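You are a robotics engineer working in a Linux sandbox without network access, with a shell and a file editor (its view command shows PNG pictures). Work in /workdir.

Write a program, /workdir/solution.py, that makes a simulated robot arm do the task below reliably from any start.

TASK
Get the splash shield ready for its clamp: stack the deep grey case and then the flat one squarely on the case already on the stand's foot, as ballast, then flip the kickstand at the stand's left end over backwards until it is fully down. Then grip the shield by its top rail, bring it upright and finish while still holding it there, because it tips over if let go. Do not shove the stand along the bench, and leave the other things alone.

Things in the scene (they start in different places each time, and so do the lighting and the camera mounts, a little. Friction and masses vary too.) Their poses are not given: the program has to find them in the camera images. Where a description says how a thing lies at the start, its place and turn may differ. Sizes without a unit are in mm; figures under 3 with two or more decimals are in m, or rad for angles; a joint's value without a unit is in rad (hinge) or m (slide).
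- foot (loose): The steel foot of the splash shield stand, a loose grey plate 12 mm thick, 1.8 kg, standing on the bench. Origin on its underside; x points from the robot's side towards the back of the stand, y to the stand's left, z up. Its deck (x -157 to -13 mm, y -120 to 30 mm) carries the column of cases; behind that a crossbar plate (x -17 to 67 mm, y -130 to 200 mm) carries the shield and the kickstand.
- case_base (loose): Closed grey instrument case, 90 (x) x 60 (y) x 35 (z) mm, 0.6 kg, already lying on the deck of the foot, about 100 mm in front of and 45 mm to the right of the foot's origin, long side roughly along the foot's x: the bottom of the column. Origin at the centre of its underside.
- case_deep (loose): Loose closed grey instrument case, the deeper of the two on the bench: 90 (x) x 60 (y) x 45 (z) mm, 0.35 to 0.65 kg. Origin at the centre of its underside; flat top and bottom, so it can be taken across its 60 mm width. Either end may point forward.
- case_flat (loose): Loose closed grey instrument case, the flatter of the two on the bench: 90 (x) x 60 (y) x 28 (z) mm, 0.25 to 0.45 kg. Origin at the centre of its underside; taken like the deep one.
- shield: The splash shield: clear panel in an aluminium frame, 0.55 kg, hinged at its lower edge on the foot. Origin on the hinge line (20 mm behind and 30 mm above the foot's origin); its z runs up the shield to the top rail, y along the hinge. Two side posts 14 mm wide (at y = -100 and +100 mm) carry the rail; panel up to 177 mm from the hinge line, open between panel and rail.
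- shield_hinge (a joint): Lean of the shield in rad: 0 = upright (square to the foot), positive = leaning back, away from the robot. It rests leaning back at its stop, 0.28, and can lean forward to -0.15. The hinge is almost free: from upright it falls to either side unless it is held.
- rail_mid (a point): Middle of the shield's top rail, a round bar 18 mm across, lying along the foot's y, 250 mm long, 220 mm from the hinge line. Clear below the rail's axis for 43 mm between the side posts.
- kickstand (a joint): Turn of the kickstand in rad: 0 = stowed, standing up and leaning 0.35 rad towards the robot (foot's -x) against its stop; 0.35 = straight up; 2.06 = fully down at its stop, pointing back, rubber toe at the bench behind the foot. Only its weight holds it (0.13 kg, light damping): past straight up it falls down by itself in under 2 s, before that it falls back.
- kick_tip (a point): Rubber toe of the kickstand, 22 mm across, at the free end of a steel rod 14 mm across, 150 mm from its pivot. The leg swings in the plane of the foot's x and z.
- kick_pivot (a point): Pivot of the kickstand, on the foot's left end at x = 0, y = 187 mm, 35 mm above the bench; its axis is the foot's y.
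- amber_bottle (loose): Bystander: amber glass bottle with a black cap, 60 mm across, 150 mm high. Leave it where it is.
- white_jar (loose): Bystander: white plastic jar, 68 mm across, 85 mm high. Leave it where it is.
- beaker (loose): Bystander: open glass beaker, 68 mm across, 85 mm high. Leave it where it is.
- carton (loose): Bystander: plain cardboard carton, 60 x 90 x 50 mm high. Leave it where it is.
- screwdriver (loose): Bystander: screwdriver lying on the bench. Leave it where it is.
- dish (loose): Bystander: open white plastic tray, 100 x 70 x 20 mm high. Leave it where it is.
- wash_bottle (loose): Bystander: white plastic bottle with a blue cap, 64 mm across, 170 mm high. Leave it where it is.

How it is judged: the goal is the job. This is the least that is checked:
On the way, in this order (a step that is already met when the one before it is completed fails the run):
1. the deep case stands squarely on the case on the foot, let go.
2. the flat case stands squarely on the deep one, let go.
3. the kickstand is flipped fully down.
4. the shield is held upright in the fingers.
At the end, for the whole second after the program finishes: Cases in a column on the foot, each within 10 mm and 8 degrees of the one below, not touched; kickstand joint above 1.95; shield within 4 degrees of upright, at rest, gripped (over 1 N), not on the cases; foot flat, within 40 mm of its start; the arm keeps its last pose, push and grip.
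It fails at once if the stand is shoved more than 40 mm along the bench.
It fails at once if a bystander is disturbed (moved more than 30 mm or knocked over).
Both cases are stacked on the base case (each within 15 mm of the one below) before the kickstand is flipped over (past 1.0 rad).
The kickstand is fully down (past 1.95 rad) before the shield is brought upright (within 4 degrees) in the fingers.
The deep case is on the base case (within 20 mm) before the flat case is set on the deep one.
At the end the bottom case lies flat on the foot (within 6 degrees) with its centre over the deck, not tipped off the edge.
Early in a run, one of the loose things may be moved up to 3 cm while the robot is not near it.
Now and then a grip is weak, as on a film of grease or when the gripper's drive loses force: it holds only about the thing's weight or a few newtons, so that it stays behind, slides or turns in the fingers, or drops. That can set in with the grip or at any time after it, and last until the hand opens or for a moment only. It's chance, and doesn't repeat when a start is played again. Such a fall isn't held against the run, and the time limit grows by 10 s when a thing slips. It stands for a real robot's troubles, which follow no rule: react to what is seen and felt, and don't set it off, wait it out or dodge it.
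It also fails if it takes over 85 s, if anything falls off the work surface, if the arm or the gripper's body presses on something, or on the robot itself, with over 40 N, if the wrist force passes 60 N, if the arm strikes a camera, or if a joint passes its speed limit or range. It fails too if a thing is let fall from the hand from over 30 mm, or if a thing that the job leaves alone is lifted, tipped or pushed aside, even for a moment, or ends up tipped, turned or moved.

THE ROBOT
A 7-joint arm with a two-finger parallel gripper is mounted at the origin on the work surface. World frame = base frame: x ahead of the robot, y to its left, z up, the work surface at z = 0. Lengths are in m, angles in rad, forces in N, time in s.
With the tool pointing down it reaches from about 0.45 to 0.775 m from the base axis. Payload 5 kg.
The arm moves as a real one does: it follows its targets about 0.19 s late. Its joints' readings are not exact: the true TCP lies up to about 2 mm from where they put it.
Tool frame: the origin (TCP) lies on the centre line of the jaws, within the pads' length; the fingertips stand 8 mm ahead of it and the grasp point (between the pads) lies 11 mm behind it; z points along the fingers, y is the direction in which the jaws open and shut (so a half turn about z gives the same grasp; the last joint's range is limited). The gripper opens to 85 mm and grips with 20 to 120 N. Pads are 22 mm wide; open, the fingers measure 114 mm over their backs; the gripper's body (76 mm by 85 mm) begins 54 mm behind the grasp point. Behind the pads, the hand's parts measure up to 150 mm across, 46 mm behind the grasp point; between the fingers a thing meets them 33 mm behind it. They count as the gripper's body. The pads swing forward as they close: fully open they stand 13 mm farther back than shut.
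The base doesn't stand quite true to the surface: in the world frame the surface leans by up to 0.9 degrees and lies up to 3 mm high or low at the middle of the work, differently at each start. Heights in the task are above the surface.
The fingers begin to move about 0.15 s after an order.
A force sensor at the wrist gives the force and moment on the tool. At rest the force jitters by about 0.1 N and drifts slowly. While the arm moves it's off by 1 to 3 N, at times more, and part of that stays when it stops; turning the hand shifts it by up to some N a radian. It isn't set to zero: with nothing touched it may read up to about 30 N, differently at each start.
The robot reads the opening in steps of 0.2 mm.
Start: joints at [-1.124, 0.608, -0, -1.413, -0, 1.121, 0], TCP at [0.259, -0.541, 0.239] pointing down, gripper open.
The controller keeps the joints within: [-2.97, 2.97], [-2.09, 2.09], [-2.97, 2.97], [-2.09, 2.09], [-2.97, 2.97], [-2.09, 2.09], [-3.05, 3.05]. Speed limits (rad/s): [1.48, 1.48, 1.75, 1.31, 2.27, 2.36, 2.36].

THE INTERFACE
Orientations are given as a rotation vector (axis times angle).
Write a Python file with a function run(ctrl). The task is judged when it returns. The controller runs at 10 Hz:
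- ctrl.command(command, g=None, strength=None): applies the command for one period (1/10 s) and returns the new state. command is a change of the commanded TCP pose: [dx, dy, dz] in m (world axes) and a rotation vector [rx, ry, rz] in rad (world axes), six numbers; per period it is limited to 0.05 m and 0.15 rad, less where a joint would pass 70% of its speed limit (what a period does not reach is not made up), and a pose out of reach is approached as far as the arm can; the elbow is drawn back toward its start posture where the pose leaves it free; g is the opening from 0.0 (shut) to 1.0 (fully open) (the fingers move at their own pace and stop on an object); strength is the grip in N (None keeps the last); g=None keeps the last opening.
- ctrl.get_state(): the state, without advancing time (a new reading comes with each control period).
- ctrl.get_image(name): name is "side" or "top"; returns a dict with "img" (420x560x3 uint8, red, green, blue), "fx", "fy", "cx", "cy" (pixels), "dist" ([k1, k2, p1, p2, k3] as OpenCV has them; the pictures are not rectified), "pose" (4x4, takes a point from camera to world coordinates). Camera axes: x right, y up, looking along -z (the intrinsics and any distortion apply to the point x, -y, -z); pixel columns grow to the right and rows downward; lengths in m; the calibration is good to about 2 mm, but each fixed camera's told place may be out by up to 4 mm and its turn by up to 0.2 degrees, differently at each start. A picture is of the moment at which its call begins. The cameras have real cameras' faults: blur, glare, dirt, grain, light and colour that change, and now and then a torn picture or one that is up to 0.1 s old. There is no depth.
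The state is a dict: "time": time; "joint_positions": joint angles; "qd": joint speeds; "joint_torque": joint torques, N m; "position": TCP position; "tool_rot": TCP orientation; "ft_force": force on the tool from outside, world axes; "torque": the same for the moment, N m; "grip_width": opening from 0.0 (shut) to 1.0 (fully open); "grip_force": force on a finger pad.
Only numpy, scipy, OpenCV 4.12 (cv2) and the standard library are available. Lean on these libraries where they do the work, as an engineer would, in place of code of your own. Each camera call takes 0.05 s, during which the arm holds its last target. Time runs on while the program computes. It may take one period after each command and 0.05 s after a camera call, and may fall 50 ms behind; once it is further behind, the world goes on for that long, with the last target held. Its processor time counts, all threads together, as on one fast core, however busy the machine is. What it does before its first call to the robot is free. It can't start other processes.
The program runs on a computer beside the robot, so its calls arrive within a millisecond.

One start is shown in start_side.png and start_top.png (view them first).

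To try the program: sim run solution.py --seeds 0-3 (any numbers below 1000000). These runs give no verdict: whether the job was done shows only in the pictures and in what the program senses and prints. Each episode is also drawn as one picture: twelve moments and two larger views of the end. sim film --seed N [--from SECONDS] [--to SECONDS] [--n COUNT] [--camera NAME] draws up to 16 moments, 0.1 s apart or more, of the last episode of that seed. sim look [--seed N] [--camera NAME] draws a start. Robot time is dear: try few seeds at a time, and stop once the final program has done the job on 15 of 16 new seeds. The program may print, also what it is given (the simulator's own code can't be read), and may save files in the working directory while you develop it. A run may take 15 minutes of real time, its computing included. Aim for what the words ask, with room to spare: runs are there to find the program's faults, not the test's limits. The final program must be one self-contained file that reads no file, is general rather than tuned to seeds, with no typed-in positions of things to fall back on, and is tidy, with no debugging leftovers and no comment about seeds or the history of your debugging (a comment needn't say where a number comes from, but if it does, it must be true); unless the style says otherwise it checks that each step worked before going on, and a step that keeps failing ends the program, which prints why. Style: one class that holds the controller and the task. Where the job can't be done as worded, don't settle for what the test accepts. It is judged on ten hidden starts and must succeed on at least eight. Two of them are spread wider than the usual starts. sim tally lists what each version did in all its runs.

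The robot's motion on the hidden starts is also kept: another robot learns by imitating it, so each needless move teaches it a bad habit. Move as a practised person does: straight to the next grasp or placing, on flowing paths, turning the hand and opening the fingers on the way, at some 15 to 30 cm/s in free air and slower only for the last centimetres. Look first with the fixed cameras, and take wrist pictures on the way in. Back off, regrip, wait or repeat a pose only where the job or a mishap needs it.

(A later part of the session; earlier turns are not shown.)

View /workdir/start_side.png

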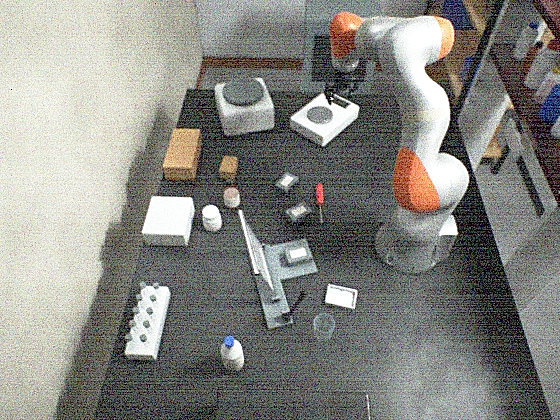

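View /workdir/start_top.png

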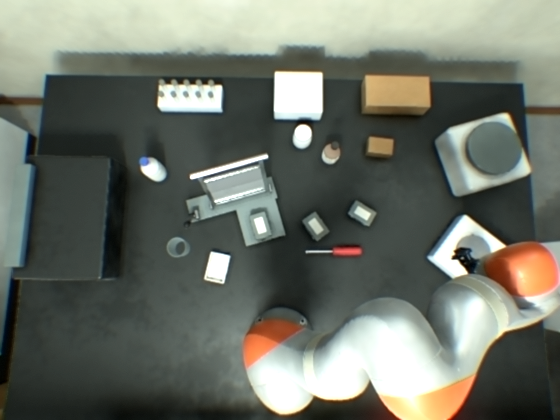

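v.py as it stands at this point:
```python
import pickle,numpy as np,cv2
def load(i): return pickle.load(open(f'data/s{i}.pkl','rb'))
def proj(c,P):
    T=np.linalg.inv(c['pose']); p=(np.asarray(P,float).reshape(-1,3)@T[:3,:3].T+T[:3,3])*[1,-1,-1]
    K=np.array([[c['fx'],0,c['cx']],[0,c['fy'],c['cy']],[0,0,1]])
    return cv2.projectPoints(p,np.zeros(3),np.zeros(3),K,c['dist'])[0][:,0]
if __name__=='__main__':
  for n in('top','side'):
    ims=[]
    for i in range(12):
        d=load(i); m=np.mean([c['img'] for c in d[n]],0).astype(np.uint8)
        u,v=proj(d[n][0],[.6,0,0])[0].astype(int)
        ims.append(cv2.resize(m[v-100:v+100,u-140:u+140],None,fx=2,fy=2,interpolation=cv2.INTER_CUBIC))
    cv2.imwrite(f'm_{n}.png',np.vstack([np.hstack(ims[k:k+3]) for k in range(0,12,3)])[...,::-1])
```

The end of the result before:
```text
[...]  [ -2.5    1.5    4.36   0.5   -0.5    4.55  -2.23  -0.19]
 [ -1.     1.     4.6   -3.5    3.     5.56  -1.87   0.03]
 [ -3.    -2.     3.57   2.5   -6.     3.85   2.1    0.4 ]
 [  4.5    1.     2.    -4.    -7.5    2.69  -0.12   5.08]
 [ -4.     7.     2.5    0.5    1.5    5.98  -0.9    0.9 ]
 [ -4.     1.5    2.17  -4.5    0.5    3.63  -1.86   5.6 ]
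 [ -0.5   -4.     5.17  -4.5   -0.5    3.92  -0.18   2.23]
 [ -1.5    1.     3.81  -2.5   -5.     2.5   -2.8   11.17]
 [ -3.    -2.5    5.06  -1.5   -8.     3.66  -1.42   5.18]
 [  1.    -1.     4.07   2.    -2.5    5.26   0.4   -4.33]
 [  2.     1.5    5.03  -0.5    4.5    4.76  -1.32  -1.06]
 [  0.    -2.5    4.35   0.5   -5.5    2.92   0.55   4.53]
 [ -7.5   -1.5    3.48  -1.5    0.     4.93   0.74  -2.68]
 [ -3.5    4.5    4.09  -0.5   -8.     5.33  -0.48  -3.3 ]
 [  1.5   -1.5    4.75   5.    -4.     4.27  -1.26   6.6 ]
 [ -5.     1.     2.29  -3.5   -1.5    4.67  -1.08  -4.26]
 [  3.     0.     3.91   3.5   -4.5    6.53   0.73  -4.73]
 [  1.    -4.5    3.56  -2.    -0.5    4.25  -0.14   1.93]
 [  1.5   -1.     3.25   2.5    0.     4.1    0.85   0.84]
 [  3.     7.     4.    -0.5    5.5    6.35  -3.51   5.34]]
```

```bash
cd /workdir; cat > probe.py <<'E'
import numpy as np
np.set_printoptions(precision=4,suppress=True,linewidth=200)
def run(c):
    s=c.get_state(); p=s['position'].copy()
    def step(d,g=None,log=True,r=0):
        nonlocal s,p
        p=p+d; s=c.command([*d,0,0,r],g=g)
        if log: print('%.2f'%s['time'],(p*1e3).round(1),((s['position']-p)*1e3).round(1),(s['ft_force']-f0).round(1),round(s['grip_width']*85,1),s['joint_positions'][[2,4]].round(2))
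    f0=s['ft_force']
    def go(t,n,log):
        a=p.copy()
        for k in range(1,n+1):
            u=k/n; step(a+(np.array(t)-a)*(3*u*u-2*u**3)-p,log=log,r=.03*log)
    go([.55,-.3,.2],18,True)
    for _ in range(5): step(np.zeros(3))
    go([.55,-.3,.02],12,False)
    for g in (1,0):
        for _ in range(4 if g else 12): step(np.zeros(3),g=g,log=not g)
        f0=s['ft_force']
        while s['ft_force'][2]-f0[2]<3 and p[2]>-.03: step(np.array([0,0,-.0012]),log=p[2]<.012)
        for _ in range(5): step(np.zeros(3))
        go([.55,-.3,.02],6,False)
E
sim run probe.py --seeds 33
```

```text
seed 33: stopped at 6.30 s: the force at the wrist passed 60 N (6.3 s)
  peaks (forces smoothed over 0.04 s; joint_speed as a share of its limit): {'wrist_N': 60.34, 'joint_speed': 0.32}
  printed:
    0.10 [ 261.9 -538.9  239. ] [-2.4 -2.   0.3] [-0.4 -0.  -0.1] 85.0 [ 0. -0.]
    0.20 [ 269.2 -532.8  238. ] [-8.4 -7.   1.1] [-0.7 -0.5  0.2] 85.0 [ 0. -0.]
    0.30 [ 280.8 -523.2  236.4] [-15.5 -12.9   2.1] [-1.  -1.5 -0.1] 85.0 [ 0.01 -0.01]
    0.40 [ 296.  -510.7  234.3] [-22.3 -18.7   3. ] [-0.4 -1.4 -0.5] 85.0 [ 0.02 -0.01]
    0.50 [ 314.1 -495.6  231.9] [-28.3 -23.8   3.9] [-0.5 -0.6  0. ] 85.0 [ 0.03 -0.02]
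    0.60 [ 334.7 -478.6  229.1] [-33.4 -28.2   4.6] [-1.7 -0.4 -0.5] 85.0 [ 0.03 -0.02]
    0.70 [ 357.  -460.1  226.1] [-37.3 -31.7   5.1] [-0.9 -0.7  0.2] 85.0 [ 0.04 -0.03]
    0.80 [ 380.5 -440.5  222.9] [-40.2 -34.4   5.5] [ 0.2 -0.9 -0.7] 85.0 [ 0.05 -0.03]
    0.90 [ 404.6 -420.5  219.7] [-42.  -36.1   5.8] [0.  0.5 0.1] 85.0 [ 0.06 -0.04]
    1.00 [ 428.8 -400.5  216.4] [-42.8 -36.9   5.9] [-0.2  0.1 -0.7] 85.0 [ 0.07 -0.05]
    1.10 [ 452.3 -381.   213.2] [-42.6 -36.7   5.9] [-0.6 -0.2  0. ] 85.0 [ 0.08 -0.05]
    1.20 [ 474.6 -362.5  210.2] [-41.2 -35.6   5.7] [-0.3  0.1 -0.2] 85.0 [ 0.09 -0.06]
    1.30 [ 495.2 -345.5  207.4] [-38.9 -33.6   5.4] [0.  0.5 0.6] 85.0 [ 0.1  -0.07]
    1.40 [ 513.3 -330.4  205. ] [-35.5 -30.6   4.9] [ 0.2 -0.2 -0. ] 85.0 [ 0.11 -0.07]
    1.50 [ 528.5 -317.9  202.9] [-30.9 -26.7   4.3] [ 0.3  0.  -0.6] 85.0 [ 0.11 -0.08]
    1.60 [ 540.  -308.3  201.3] [-25.3 -21.8   3.5] [ 0.1  0.9 -0.3] 85.0 [ 0.12 -0.08]
    1.70 [ 547.4 -302.1  200.4] [-18.6 -16.    2.6] [ 1.1  1.1 -0.1] 85.0 [ 0.12 -0.09]
    1.80 [ 550. -300.  200.] [-10.8  -9.2   1.5] [ 0.9  0.3 -0.3] 85.0 [ 0.12 -0.09]
    1.90 [ 550. -300.  200.] [-4.6 -3.9  0.6] [ 0.5  0.5 -0.8] 85.0 [ 0.13 -0.09]
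    2.00 [ 550. -300.  200.] [-1.8 -1.5  0.3] [-0.   0.1  0. ] 85.0 [ 0.13 -0.09]
    2.10 [ 550. -300.  200.] [-0.7 -0.5  0.1] [-0.2  0.1  0. ] 85.0 [ 0.12 -0.09]
    2.20 [ 550. -300.  200.] [-0.3 -0.2  0. ] [-0.2 -0.3 -0.1] 85.0 [ 0.12 -0.09]
    2.30 [ 550. -300.  200.] [-0.1 -0.   0. ] [-0.2 -0.2  0. ] 85.0 [ 0.11 -0.08]
    4.70 [ 550.  -300.    10.4] [-0.  -0.   2.2] [0.1 0.2 0.2] 85.0 [ 0.04 -0.04]
    4.80 [ 550.  -300.     9.2] [-0.   0.   2.2] [-0.   0.1  0.1] 85.0 [ 0.04 -0.04]
    4.90 [ 550. -300.    8.] [-0.  -0.   2.2] [-0.   0.   0.1] 85.0 [ 0.03 -0.04]
    5.00 [ 550.  -300.     6.8] [-0.  -0.   2.2] [-0.  -0.2  0.2] 85.0 [ 0.03 -0.04]
    5.10 [ 550.  -300.     5.6] [-0.  -0.   2.2] [0.2 0.1 0.1] 85.0 [ 0.03 -0.04]
    5.20 [ 550.  -300.     4.4] [-0.   0.   2.2] [0.1 0.1 0.1] 85.0 [ 0.03 -0.04]
    5.30 [ 550.  -300.     3.2] [-0.  -0.   2.2] [-0.  -0.  -0.1] 85.0 [ 0.03 -0.04]
    5.40 [ 550. -300.    2.] [-0.  -0.   2.2] [-0.3  0.2  0. ] 85.0 [ 0.03 -0.03]
    5.50 [ 550.  -300.     0.8] [-0.1  0.   2.2] [0.  0.1 0.1] 85.0 [ 0.03 -0.03]
    5.60 [ 550.  -300.    -0.4] [-0.1 -0.   2.2] [ 0.2  0.1 -0.1] 85.0 [ 0.03 -0.03]
    5.70 [ 550.  -300.    -1.6] [-0.  -0.   2.2] [-0.3 -0.3 -0.1] 85.0 [ 0.02 -0.03]
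    5.80 [ 550.  -300.    -2.8] [-0.   0.   2.2] [-0.  -0.1  0.1] 85.0 [ 0.02 -0.03]
    5.90 [ 550. -300.   -4.] [-0.1 -0.   2.2] [-0.1 -0.4  0.1] 85.0 [ 0.02 -0.03]
    6.00 [ 550.  -300.    -5.2] [-0.  -0.   2.2] [-0.1 -0.1  0.2] 85.0 [ 0.02 -0.03]
    6.10 [ 550.  -300.    -6.4] [-0.  -0.   2.2] [ 0.   0.2 -0.2] 85.0 [ 0.02 -0.03]
    6.20 [ 550.  -300.    -7.6] [ 0.  -0.1  2.8] [-8.   6.7 37. ] 85.0 [ 0.02 -0.03]
seed 33 drawn, picture: /workdir/pics/film_49_33.png
1 run
```

```bash
cd /workdir; cat > solution.py <<'E'
"""Ballast the splash shield stand, flip its kickstand and hold the shield upright.

Things are found by matching their outlines in the two fixed cameras. The errors of the
cameras and the lean of the bench are estimated from the robot's own base and from the
cases, which both cameras see. A planar pose is (x, y, yaw); a hand pose is (x, y, z, yaw)
with the fingers pointing down and the jaws opening across the yaw direction.
"""
from types import SimpleNamespace

import cv2
import numpy as np
from scipy.interpolate import BSpline
from scipy.optimize import least_squares
from scipy.spatial.transform import Rotation
from scipy.special import expit

# Things, in m. Points of the stand are in the foot's frame.
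CORNERS = np.array([[1, 1], [-1, 1], [-1, -1], [1, -1]]) / 2
CASE_SIZE = np.array([0.090, 0.060])
LABEL_SIZE = np.array([0.058, 0.033])
BASE_HEIGHT, DEEP_HEIGHT, FLAT_HEIGHT = 0.035, 0.045, 0.028
DECK = 0.012
PLATE = np.array([[67, 200], [-17, 200], [-17, 30], [-157, 30],
                  [-157, -120], [-17, -120], [-17, -130], [67, -130]]) / 1000
COLUMN = np.array([-0.100, -0.045])
HINGE = np.array([0.020, 0.0, 0.030])
RAIL_RADIUS, RAIL_LENGTH, RAIL_WIDTH, SHIELD_REST = 0.220, 0.250, 0.018, 0.28
KICK_PIVOT = np.array([0.0, 0.187, 0.035])
KICK_LENGTH, KICK_STOWED, KICK_DOWN = 0.150, -0.35, 1.71  # leans from straight up
BOTTLE_RADIUS, BOTTLE_HEIGHT = 0.034, 0.150

# Robot
PERIOD = 0.1
STROKE = 0.085
SHOULDER, UPPER_ARM, FOREARM, WRIST_TO_TCP = 0.36, 0.42, 0.40, 0.291
JOINT_SPEEDS = np.array([1.48, 1.48, 1.31, 2.36, 2.36])  # joints 1, 2, 4, 6, 7
RIM_RADIUS, BOLT_OFFSET = 0.1205, 0.0764

# Vision
CAMERAS = ("top", "side")
CELL = 0.003
BENCH_MIDDLE = np.array([0.55, 0.0])
# Spreads of the unknowns: each camera's shift and turn, then the bench's height and slopes.
ERROR_SPREAD = np.array(2 * ([0.0023] * 3 + [0.002] * 3) + [0.002, 0.008, 0.008])


# ---------------------------------------------------------------- geometry

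def turn(angle):
    return np.array([[np.cos(angle), -np.sin(angle)], [np.sin(angle), np.cos(angle)]])


def heading(angle):
    return np.stack([np.cos(angle), np.sin(angle)], -1)


def fold(angle):
    """The smallest turn that equals `angle` for a thing that is alike at both ends."""
    return (angle + np.pi / 2) % np.pi - np.pi / 2


def placed(pose, points):
    """Points (2D or 3D) of a thing with the given planar pose, in the world."""
    points = np.array(points, float)
    points[..., :2] = points[..., :2] @ turn(pose[2]).T + pose[:2]
    return points


def raised(xy, z):
    xy = np.asarray(xy, float)
    return np.concatenate([xy, np.full(xy.shape[:-1] + (1,), z)], -1)


def swung(pivot, length, lean):
    """The end of a lever that leans back about the foot's y axis."""
    return pivot + np.stack([length * np.sin(lean), 0 * lean * length, length * np.cos(lean)], -1)


def outline(polygon):
    """Points and inward normals along a counter-clockwise polygon."""
    points, normals = [], []
    for a, b in zip(polygon, np.roll(polygon, -1, 0)):
        length = np.linalg.norm(b - a)
        count = int(length / CELL)
        points.append(a + np.outer((np.arange(count) + 0.5) / count, b - a))
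        normals.append(np.tile(turn(np.pi / 2) @ (b - a) / length, (count, 1)))
    return np.vstack(points), np.vstack(normals)


def arc(radius, start, stop):
    """Points and inward normals along an arc; angles in degrees."""
    count = max(int(np.radians(stop - start) * radius / CELL), 20)
    outward = heading(np.radians(np.linspace(start, stop, count, endpoint=False)))
    return radius * outward, -outward


# ---------------------------------------------------------------- vision
# A model is a list of layers (points, normals towards the brighter side, height, weight).

def stand_model():
    rail = swung(HINGE, RAIL_RADIUS, SHIELD_REST)
    return [(*outline(PLATE), DECK - 0.002, 0.7),
            (*outline(CORNERS * [RAIL_WIDTH, RAIL_LENGTH] + rail[:2]), rail[2], 0.3)]


def case_model(top):
    return [(*outline(CORNERS * LABEL_SIZE), top, 0.55), (*outline(CORNERS * CASE_SIZE), top, 0.45)]


def bottle_model(camera):
    """A bright upright cylinder: the jar, or the label round the amber bottle."""
    near = {"top": 165, "side": 100}[camera]
    return [(*arc(0.031, near + 70, near + 290), 0.080, 0.5),
            (*arc(0.032, near - 100, near + 100), 0.012, 0.5)]


def robot_base_model(camera):
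    """The part of the base's rim that a camera sees, and from above two bolt holes."""
    if camera == "side":
        return [(*arc(RIM_RADIUS, -15, 125), 0.005, 1.0)]
    hole, inward = arc(0.005, 0, 360)
    return [(*arc(RIM_RADIUS, -32, 32), 0.005, 0.5)] + [
        (hole + [BOLT_OFFSET, y], -inward, 0.010, 0.25) for y in (-BOLT_OFFSET, BOLT_OFFSET)]


def make_view(camera, shots):
    """Merge pictures of one camera into a grey picture with its calibration."""
    frames = [cv2.transform(np.float32(s["img"]), np.full((1, 3), 1 / 3)) for s in shots]
    grey = np.median(frames, 0) if len(frames) > 2 else sum(frames) / len(frames)
    shot = shots[0]
    return SimpleNamespace(
        camera=camera, grey=grey, soft=cv2.GaussianBlur(grey, (0, 0), 0.7),
        noise=1.5 * float(np.median(np.abs(grey - cv2.blur(grey, (3, 3)))[::4, ::4])),
        eye=shot["pose"][:3, 3], axes=shot["pose"][:3, :3], radial=np.asarray(shot["dist"])[[4, 1, 0]],
        focal=np.array([shot["fx"], shot["fy"]]), centre=np.array([shot["cx"], shot["cy"]]))


def project(view, points):
    """Pixels of world points; both lenses distort radially only."""
    local = (points - view.eye) @ view.axes
    xy = local[..., :2] / local[..., 2:] * [-1, 1]
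    stretch = np.polyval([*view.radial, 1], (xy ** 2).sum(-1, keepdims=True))
    return xy * stretch * view.focal + view.centre


def brightness(view, points):
    """The picture's brightness at a 2D array of world points."""
    return cv2.remap(view.soft, np.float32(project(view, points)), None, cv2.INTER_CUBIC,
                     borderMode=cv2.BORDER_REPLICATE)


def match(view, model, xs, ys, yaws):
    """How well a model's edges fit at each (yaw, y, x); xs and ys are CELL apart."""
    scores = np.zeros((len(yaws), len(ys), len(xs)), np.float32)
    for points, normals, z, weight in model:
        pad = int(np.linalg.norm(points, axis=1).max() / CELL) + 2
        grid = np.meshgrid(*(a[0] + CELL * np.arange(-pad, len(a) + pad) for a in (xs, ys)))
        plan = brightness(view, raised(np.dstack(grid), z))
        slope = np.dstack([cv2.Sobel(plan, cv2.CV_32F, *d) for d in ((1, 0), (0, 1))]) / 8
        power = (slope ** 2).sum(2)
        power = (power + cv2.GaussianBlur(power, (0, 0), 2)) / 2 + (2 + 0.6 * view.noise) ** 2
        slope /= np.sqrt(power)[..., None]
        for score, yaw in zip(scores, yaws):
            template = np.zeros((2 * pad + 1, 2 * pad + 1, 2), np.float32)
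            cols, rows = np.rint(points @ turn(yaw).T / CELL + pad).astype(int).T
            np.add.at(template, (rows, cols), normals @ turn(yaw).T * weight / len(points))
            score += cv2.matchTemplate(slope, template, cv2.TM_CCORR)
    return scores


def best_pose(scores, xs, ys, yaws):
    k, j, i = np.unravel_index(scores.argmax(), scores.shape)
    return np.array([xs[i], ys[j], yaws[k]]), float(scores[k, j, i])


def around(pose, reach, swing, step):
    """Search axes within `reach` and `swing` of a pose; `swing` and `step` in degrees."""
    shifts = np.arange(-reach, reach + CELL / 2, CELL)
    return pose[0] + shifts, pose[1] + shifts, pose[2] + np.radians(np.arange(-swing, swing + 1, step))


def search(view, model, axes):
    return best_pose(match(view, model, *axes), *axes)


def polish(view, model, pose, reach, swing):
    """The pose near `pose` with the sharpest edges, to a fraction of a pixel, and their strength."""
    for scale in (1, 0.3, 0.1):
        shifts = np.linspace(-reach, reach, 7) * scale
        axes = pose[0] + shifts, pose[1] + shifts, pose[2] + np.unique(np.linspace(-swing, swing, 5)) * scale
        offsets = raised(np.dstack(np.meshgrid(*axes[:2])).reshape(-1, 1, 2), 0)
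        scores = 0
        for points, normals, z, weight in model:
            inside, outside = (brightness(view, np.vstack(
                [offsets + placed((0, 0, yaw), raised(points + side * normals, z)) for yaw in axes[2]]))
                for side in (0.002, -0.002))
            steps = inside - outside
            scores = scores + weight * (steps / np.sqrt(np.abs(steps).max(0) + 5)).mean(1)
        pose, strength = best_pose(scores.reshape(-1, 7, 7), *axes)
    return pose, strength


def coverage(polygon, pixels, blur=0.9):
    """How much of each pixel a convex polygon covers in a blurred picture."""
    normals = (np.roll(polygon, -1, 0) - polygon) @ turn(np.pi / 2)
    normals /= np.linalg.norm(normals, axis=1, keepdims=True) + 1e-9
    offsets = (polygon * normals).sum(1)
    inward = np.sign((normals @ polygon.mean(0) - offsets).sum())
    return expit((pixels @ normals.T - offsets) * inward * 1.7 / blur).prod(1)


def fit_faces(view, pose, faces, region):
    """Fit evenly lit faces of a thing to the pixels that the points `region` enclose.

    Returns the pose, the share of the variance that it explains and the first face's contrast.
    """
    hull = cv2.convexHull(np.float32(project(view, placed(pose, region))))[:, 0]
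    low = np.maximum(hull.min(0).astype(int), 0)
    high = np.minimum(hull.max(0).astype(int) + 2, view.grey.shape[::-1])
    pixels = np.mgrid[low[0]:high[0], low[1]:high[1]].reshape(2, -1).T
    pixels = pixels[coverage(hull, pixels) > 0.5]
    values = view.grey[pixels[:, 1], pixels[:, 0]].astype(float)
    ramp = raised((pixels - pixels.mean(0)) / 20, 1)

    def paint(trial):
        basis = np.column_stack([coverage(f, pixels) for f in project(view, placed(trial, faces))] + [ramp])
        shades = np.linalg.lstsq(basis, values, rcond=None)[0]
        return basis @ shades - values, shades

    fit = least_squares(lambda trial: paint(trial)[0], pose, x_scale=[0.003, 0.003, 0.1],
                        max_nfev=8, ftol=1e-3)
    return fit.x, 1 - np.mean(fit.fun ** 2) / (values.var() + 1), paint(fit.x)[1][0]


def fit_label(view, pose, top):
    """Fit the white label on a case's lid, which shadows on the bench do not bias."""
    for _ in range(2):
        pose, explained, contrast = fit_faces(view, pose, raised([CORNERS * LABEL_SIZE], top),
                                              raised(CORNERS * (CASE_SIZE - 0.010), top))
    return pose, explained, contrast


def fit_box(view, pose, top, height):
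    """Fit a whole case, for pictures in which glare has washed out its label."""
    lid, floor = raised(CORNERS * CASE_SIZE, top), raised(CORNERS * CASE_SIZE, top - height)
    eye = turn(-pose[2]) @ (view.eye[:2] - pose[:2])
    walls = [[lid[i - 1], lid[i], floor[i], floor[i - 1]] for i in range(4)
             if eye @ (CORNERS[i - 1] + CORNERS[i]) > 0.12]
    margin = CORNERS * (CASE_SIZE + 0.018)
    return fit_faces(view, pose, np.array([lid, raised(CORNERS * LABEL_SIZE, top), *walls]),
                     np.vstack([raised(margin, top), raised(margin, top - height)]))
E
cat > t5.py <<'E'
from solution import *; from v import load; import pickle,time
cv2.setNumThreads(1)
np.set_printoptions(precision=1,suppress=True,linewidth=200)
O=pickle.load(open('f.pkl','rb')); R=pickle.load(open('c.pkl','rb'))
rim=[];ims=[];bad=[];FF=[]
for i in range(48):
    d=load(i); V={n:make_view(n,d[n][:3]) for n in CAMERAS}
    rim.append(np.concatenate([np.r_[p[:2]*1e3,s] for p,s in [polish(V[n],robot_base_model(n),np.zeros(3),.009,0) for n in V]]))
    t=time.time(); ft=[polish(V[n],stand_model(),R[i][0],.012,.06) for n in V]; t=time.time()-t
    s=f'{i} foot {(ft[1][0]-ft[0][0])*[1e3,1e3,57.3]} {ft[0][1]:.1f} {ft[1][1]:.1f} t{t:.2f}'
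    for o,top,h in zip(O[i],(.047,.045,.028),(.035,.045,.028)):
        L={}
        for n in V:
            p,e,c=fit_label(V[n],o[n]['pose'],top); q,e2,_=fit_box(V[n],o[n]['pose'],top,h); L[n]=p
            if e<.8 or c<20: bad.append(f'{i} {top} {n} score {o[n]["s"]:.2f} label {e:.2f} {c:.0f} noise {V[n].noise:.1f} box {e2:.2f} label-box {(p-q)*[1e3,1e3,57.3]}')
        s+=f' | {(L["side"]-L["top"])*[1e3,1e3,57.3]}'
    print(s)
    ax=np.arange(.4,.83,CELL),np.arange(-.55,.2,CELL),[0]
    T=match(V['top'],bottle_model('top'),*ax)+cv2.dilate(match(V['side'],bottle_model('side'),*ax)[0],np.ones((7,7)))
    im=d['top'][0]['img'].copy()
    for k in range(4):
        p,sc=best_pose(T,*ax); T[:,np.hypot(*np.meshgrid(ax[0]-p[0],ax[1]-p[1]))<.06]=0
        u=project(V['top'],raised(p[:2],.04)).astype(int); cv2.putText(im,'%d'%(sc*100),tuple(u),0,.35,(255,0,255) if k<2 else (0,255,0))
    ims.append(im[100:250,230:440])
rim=np.array(rim); print(rim.mean(0),rim.std(0),np.median(rim,0)); print('\n'.join(bad))
cv2.imwrite('a.png',np.vstack([np.hstack(ims[k:k+8]) for k in range(0,48,8)])[...,::-1])
E
python3 t5.py
```

View /workdir/a.png

```text
0 foot [ 0.8 -7.6 -0.3] 5.9 4.9 t0.18 | [ 2.3 -7.4 -0. ] | [ 1.9 -5.6  0. ] | [ 0.9 -7.6 -0.1]
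1 foot [-8.  -2.  -0.2] 5.7 6.6 t0.18 | [-6.5 -1.8 -0.3] | [-5.2  5.  -0.3] | [-6.5  2.5  0.5]
2 foot [3.6 5.6 0.7] 5.7 5.4 t0.18 | [ 3.4  5.3 -0.5] | [ 4.5 11.   0.6] | [3.6 8.8 1.4]
3 foot [ 0.4  0.4 -0.3] 5.6 3.9 t0.17 | [-0.2  0.9 -0.9] | [-0.8  1.4  0.5] | [-0.4  1.8  1.4]
4 foot [ 1.6  1.6 -0.2] 5.7 4.9 t0.21 | [ 2.6  0.9 -0.1] | [3.8 7.1 1.2] | [3.9 3.8 1.2]
5 foot [2.4 4.  0.7] 5.7 4.9 t0.21 | [3.2 3.3 0.2] | [5.  4.6 0.1] | [ 4.1  3.5 -0.5]
6 foot [ 2.8  0.  -0.7] 6.2 3.5 t0.22 | [3.5 0.6 0.2] | [ 1.5  2.  -0.7] | [ 2.4  1.  -0.2]
7 foot [ 2.4 -2.  -0.3] 5.9 5.9 t0.19 | [ 4.1 -0.9  2.6] | [ 4.2  4.9 -0.3] | [3.8 2.7 3. ]
8 foot [-3.2 -4.4  0.2] 5.0 5.7 t0.18 | [-3.  -4.8 -0.1] | [-2.5 -4.8 -0. ] | [-2.6 -4.8  1. ]
9 foot [-6.   7.2  0.2] 5.5 5.7 t0.22 | [ 1.1 25.4  0.3] | [-13.7  17.7   3.6] | [-7.8 20.3  3.6]
10 foot [-4.8  4.4  0. ] 6.0 3.7 t0.18 | [-2.3  5.2  0.5] | [-1.8  8.5  0.3] | [-0.6 10.9  0.3]
11 foot [9.6 1.2 0. ] 4.1 5.3 t0.19 | [ 8.7  0.8 -1.4] | [ 8.8 -0.3 -0.5] | [-9.7  8.  -1. ]
12 foot [2.4 0.8 0.5] 5.9 5.2 t0.21 | [ 0.9 -0.6 -0.1] | [ 15.2 -13.6   5.5] | [1.9 1.3 2.2]
13 foot [-7.2 -2.8 -0.2] 5.2 5.2 t0.22 | [-6.4 -3.   0.2] | [-6.2  1.3  0.5] | [-6.4 -0.8 -0.1]
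14 foot [ 4.4 -5.6  0. ] 5.6 5.8 t0.18 | [ 4.8 -4.8 -0.5] | [ 4.8 -1.2  0.4] | [ 4.  -2.8 -0. ]
15 foot [-2.  -0.8 -0.3] 5.1 4.5 t0.18 | [-2.3  1.3 -0. ] | [2.2 8.4 6.2] | [-3.   3.9  1.4]
16 foot [ 7.2 -1.6  0.2] 5.4 4.7 t0.18 | [ 7.6 -3.5  0.8] | [ 12.  -15.9  -1.1] | [ 7.  -5.8 -3.4]
17 foot [ 4.8 -9.6 -0.2] 6.7 5.1 t0.25 | [ 6.6 -9.4 -0.7] | [ 7.2 -6.9 -0.9] | [ 6.7 -7.3 -1.1]
18 foot [ 1.6  2.8 -0.3] 5.4 5.8 t0.25 | [10.  16.1 -4. ] | [-7.8  1.7 -5. ] | [-0.5  6.1 -0.8]
19 foot [ 5.2 -6.8  0. ] 5.4 5.3 t0.20 | [ 10.3   2.8 -13.4] | [ -7.6 -13.7   0.4] | [ 7.7 -4.9  5.1]
20 foot [ 4.8  0.  -0.3] 6.0 5.2 t0.22 | [ 5.1 -0.1 -0.1] | [ 4.4 -1.5  0.3] | [ 4.8 -2.2  0.2]
21 foot [-12.4  -6.4  -1. ] 4.2 4.1 t0.22 | [-7.1 -4.1  0.3] | [-7.5 -3.2  0.7] | [-7.7 -3.2  0.1]
22 foot [-2.8  3.6  0.3] 5.4 6.3 t0.26 | [-1.2  2.3 -0.1] | [-0.7  3.2  0.2] | [-0.8  3.3  0.4]
23 foot [-3.2  0.   0.3] 5.6 6.2 t0.22 | [-1.5 -0.1  0.6] | [-1.1  2.1  0.4] | [0.  1.7 4.3]
24 foot [  6.4 -13.6  -0.2] 5.1 3.8 t0.27 | [  6.2 -13.2  -0.1] | [  6.8 -12.7  -0.1] | [  7.4 -11.7   0.2]
25 foot [3.2 2.  0.2] 5.4 4.5 t0.21 | [ 2.4  1.1 -0.7] | [1.4 0.5 0.4] | [1.8 1.6 1. ]
26 foot [9.2 3.6 0.5] 5.9 4.8 t0.15 | [ 9.5 -1.2  0.8] | [10.5 -0.3 -0.1] | [11.   2.6 -0.5]
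27 foot [-8.4  0.4 -0.5] 5.7 5.7 t0.13 | [-6.9  1.9 -0.1] | [-8.2  5.1  0.5] | [-8.8  8.7 -0.6]
28 foot [ 2.  -5.2 -0.3] 4.9 4.6 t0.19 | [ 2.3 -3.8 -0.2] | [-1.5 -1.8  1.5] | [ 1.3 -3.3  0.3]
29 foot [-3.2  3.6  0.2] 5.1 4.4 t0.17 | [-2.4  3.2 -0.8] | [-5.   0.2  1.2] | [-5.3  2.9  0.1]
30 foot [ 7.2 -1.2 -0.5] 5.7 4.4 t0.20 | [ -3.9 -11.5  -1.1] | [ 30.4 -16.8  -5.8] | [ -7.4 -17.3  -1.7]
31 foot [-10.8  -6.8  -0.2] 5.4 4.8 t0.16 | [-10.   -6.4  -0.6] | [-6.9 16.3  5.5] | [-8.5 -4.3 -1.1]
32 foot [ 2.8 -4.4  0.2] 4.9 6.5 t0.18 | [ 2.9 -5.9 -0.7] | [ 3.  -4.8 -0.1] | [ 2.6 -4.4 -1. ]
33 foot [-3.6  1.6  0. ] 6.2 4.8 t0.18 | [-2.4  2.6  0.1] | [-2.6  4.   0.1] | [-2.5  3.7  0.3]
34 foot [-4.   4.  -0.2] 5.8 3.9 t0.23 | [-2.8  5.  -0.3] | [-3.4  5.  -0.5] | [-3.7  4.8 -0.8]
35 foot [-4.  -1.6  0. ] 6.2 5.9 t0.18 | [-3.3 -0.1  0.6] | [-3.2  4.5 -0.6] | [-4.7  4.2 -0.4]
36 foot [-1.6 -0.4  0. ] 4.4 5.5 t0.17 | [ 0.8 -1.2 -0.7] | [ 0.3 -0.1  1.1] | [ 0.4 -1.2  1.4]
37 foot [0.8 2.  0. ] 6.0 5.7 t0.16 | [ 9.8  9.3 -1.1] | [ 0.8 -2.7 -0. ] | [ 0.3 -5.   1.8]
38 foot [-2.4  2.8 -0.2] 5.9 4.6 t0.18 | [-3.2  3.2 -0.3] | [-5.5  4.8  0.7] | [-4.9  3.3  0.6]
39 foot [ 0.8 -3.2 -0.2] 4.9 3.0 t0.18 | [ 1.  -2.  -0.8] | [ 0.2 -0.1  0.3] | [0.8 2.  0.5]
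40 foot [ 8.8  4.8 -0.2] 5.7 4.7 t0.19 | [ 8.3  3.4 -0.2] | [6.9 0.8 0.3] | [ 5.3 -2.2  0.1]
41 foot [  3.6 -12.   -0.5] 4.9 6.0 t0.20 | [  3.5 -12.    0.5] | [  2.9 -16.9   0.6] | [  2.7 -18.   -1.4]
42 foot [ 1.6 -0.4  0.2] 5.1 4.9 t0.18 | [ 1.6 -0.3 -0.5] | [ 1.1  6.8 -2.3] | [ 1.8  3.7 -1.7]
43 foot [ 0.4 -7.2 -1. ] 6.7 4.7 t0.19 | [ 1.  -5.9 -0.8] | [ 0.1 -7.4  0.1] | [-1.1 -7.4 -0.8]
44 foot [ 3.2 -0.4  1.2] 5.2 4.4 t0.18 | [ 1.  -4.1  0.1] | [ 0.6 -8.8 -2. ] | [ 0.6 -7.1 -0.6]
45 foot [-3.2  3.6  0. ] 5.7 5.9 t0.15 | [ 2.5 16.7 -3.3] | [-5.2  8.1  0.5] | [-10.2   7.7   0.4]
46 foot [4.4 5.2 0.2] 5.9 4.1 t0.17 | [ 1.8  4.2 -0.2] | [1.2 0.2 1. ] | [1.3 2.2 0.8]
47 foot [-9.2 -1.2 -0.3] 4.1 5.7 t0.18 | [-5.7  1.2  0.3] | [-7.4  3.5  1.6] | [-7.1  3.2 -0.2]
[-0.7  0.7  4.1  0.6  0.3  4.5] [3.  3.  0.9 3.4 4.5 1.5] [-0.8  0.6  4.1  0.4  0.3  4.6]
1 0.045 side score 1.00 label 0.79 112 noise 1.1 box 0.93 label-box [ 0.3  0.6 -0.3]
4 0.047 side score 0.55 label 0.73 18 noise 3.7 box 0.72 label-box [-0.2 -3.4 -0.8]
4 0.045 side score 0.77 label 0.73 23 noise 3.7 box 0.95 label-box [-0.8  1.4  0.6]
4 0.028 side score 0.77 label 0.79 25 noise 3.7 box 0.94 label-box [ 0.  -0.9  0.8]
7 0.047 side score 0.57 label 0.80 44 noise 2.2 box 0.74 label-box [ 3.9 -1.2  1.9]
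7 0.045 side score 0.81 label 0.63 21 noise 2.2 box 0.94 label-box [ 0.4 -0.7 -0.5]
7 0.028 side score 0.69 label 0.61 14 noise 2.2 box 0.96 label-box [ 0.5 -3.2  3.2]
9 0.047 top score 0.32 label 0.59 44 noise 2.9 box 0.71 label-box [16.1 -9.1  4.5]
9 0.045 top score 0.48 label 0.39 14 noise 2.9 box 0.96 label-box [13.  -9.9 -3.2]
9 0.028 top score 0.54 label 0.61 9 noise 2.9 box 0.99 label-box [ 6.4 -7.9 -2.7]
11 0.045 top score 0.47 label 1.00 -0 noise 0.5 box 0.92 label-box [ 0.5 -0.  -0. ]
11 0.045 side score 0.81 label 0.57 22 noise 1.0 box 0.94 label-box [ 0.1 -3.2 -0.7]
11 0.028 top score 0.51 label 0.51 26 noise 0.5 box 0.95 label-box [18.5 -4.  -1. ]
11 0.028 side score 0.95 label 0.79 67 noise 1.0 box 0.92 label-box [ 0.2  0.5 -2.3]
12 0.045 side score 0.60 label 0.79 29 noise 2.0 box 0.92 label-box [ 11.9 -12.5   6.4]
12 0.028 side score 0.30 label 0.96 -0 noise 2.0 box 0.86 label-box [-0.2  1.4  3.1]
14 0.045 side score 0.87 label 0.72 42 noise 3.2 box 0.97 label-box [1.1 1.9 0.4]
14 0.028 side score 0.88 label 0.76 41 noise 3.2 box 0.96 label-box [-0.7 -0.8 -0.3]
15 0.045 top score 0.55 label 0.77 22 noise 0.8 box 0.93 label-box [-3.5 -4.6 -4.8]
16 0.047 side score 0.43 label 0.78 15 noise 3.2 box 0.87 label-box [-0.4 -3.7 -0.4]
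16 0.045 side score 0.56 label 0.40 13 noise 3.2 box 0.93 label-box [  3.7 -14.5  -1.4]
16 0.028 side score 0.85 label 0.77 35 noise 3.2 box 0.96 label-box [-1.1 -3.1 -3.1]
18 0.047 top score 0.22 label 0.38 6 noise 0.6 box 0.40 label-box [  5.6 -16.3   0.9]
18 0.047 side score 0.50 label 0.75 9 noise 2.7 box 0.83 label-box [-1.2 -2.9  0.5]
18 0.045 top score 0.60 label 0.64 12 noise 0.6 box 0.98 label-box [7.6 5.4 3.8]
18 0.045 side score 0.86 label 0.78 35 noise 2.7 box 0.93 label-box [-0.8  0.1 -0.8]
19 0.047 side score 0.36 label 0.70 2 noise 0.9 box 0.89 label-box [  5.7   6.6 -13.1]
19 0.045 side score 0.64 label 0.53 41 noise 0.9 box 0.93 label-box [-11.8 -12.7   0.1]
19 0.028 side score 0.41 label 0.14 40 noise 0.9 box 0.40 label-box [-2.4  0.2 20.2]
22 0.045 side score 0.93 label 0.78 80 noise 0.8 box 0.95 label-box [ 0.5 -0.9 -0.3]
23 0.045 side score 0.82 label 0.66 28 noise 3.8 box 0.89 label-box [ 0.7 -0.3 -0. ]
23 0.028 side score 0.86 label 0.30 37 noise 3.8 box 0.94 label-box [0.2 0.7 4.4]
26 0.047 side score 0.37 label 0.77 3 noise 0.8 box 0.89 label-box [-0.4 -6.7 -0.4]
26 0.028 side score 0.93 label 0.72 46 noise 0.8 box 0.96 label-box [ 0.6 -1.9 -1.4]
27 0.028 side score 0.83 label 0.74 41 noise 4.9 box 0.95 label-box [-0.5 -2.1 -1.3]
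28 0.045 side score 0.86 label 0.69 31 noise 1.0 box 0.96 label-box [-1.4 -0.2  1.3]
29 0.045 side score 0.89 label 0.78 25 noise 0.9 box 0.87 label-box [-0.3  2.4  3.8]
29 0.028 side score 0.91 label 0.81 18 noise 0.9 box 0.92 label-box [ 0.1 -0.8 -0.3]
30 0.047 side score 0.41 label 0.50 15 noise 0.9 box 0.88 label-box [-11.4 -12.4  -0.2]
30 0.045 top score 0.59 label 0.47 17 noise 0.9 box 0.94 label-box [-6.1  4.4  1.5]
30 0.045 side score 0.60 label 0.56 35 noise 0.9 box 0.94 label-box [16.4 -5.7 -2.8]
30 0.028 side score 0.46 label 0.57 17 noise 0.9 box 0.87 label-box [-13.3 -17.   -1.3]
31 0.045 side score 0.52 label 0.41 25 noise 0.7 box 0.91 label-box [ 1.6 18.5  5.8]
31 0.028 side score 0.74 label 0.61 13 noise 0.7 box 0.94 label-box [ 1.6 -1.2 -0.9]
35 0.045 side score 0.90 label 0.70 33 noise 0.9 box 0.97 label-box [-0.1 -1.6 -0.8]
37 0.047 top score 0.54 label 0.58 23 noise 0.7 box 0.68 label-box [-3.9 -3.7  0.6]
38 0.045 side score 0.89 label 0.75 52 noise 1.1 box 0.96 label-box [-1.4  2.   1.1]
38 0.028 side score 0.89 label 0.73 38 noise 1.1 box 0.95 label-box [-1.  -0.1  0.6]
39 0.028 top score 0.46 label 0.90 16 noise 0.7 box 0.95 label-box [ 1.1 -2.5 -0.1]
41 0.045 side score 0.87 label 0.80 38 noise 1.1 box 0.95 label-box [ 0.4 -1.4  0.1]
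41 0.028 side score 0.91 label 0.74 53 noise 1.1 box 0.96 label-box [ 0.1 -2.9 -1.8]
42 0.047 side score 0.61 label 0.75 57 noise 20.5 box 0.79 label-box [ 2.  -1.2  0.4]
42 0.045 side score 0.69 label 0.63 47 noise 20.5 box 0.89 label-box [-1.2  1.3 -2.7]
42 0.028 side score 0.74 label 0.74 59 noise 20.5 box 0.90 label-box [ 0.4 -0.5 -2.3]
45 0.047 top score 0.42 label 0.52 25 noise 1.0 box 0.76 label-box [ 14.6 -16.9   1.3]
45 0.028 top score 0.63 label 0.68 17 noise 1.0 box 0.97 label-box [ 6.3 -2.6 -0.6]
47 0.028 side score 0.89 label 0.68 35 noise 0.8 box 0.95 label-box [ 0.3 -1.  -0.4]
```

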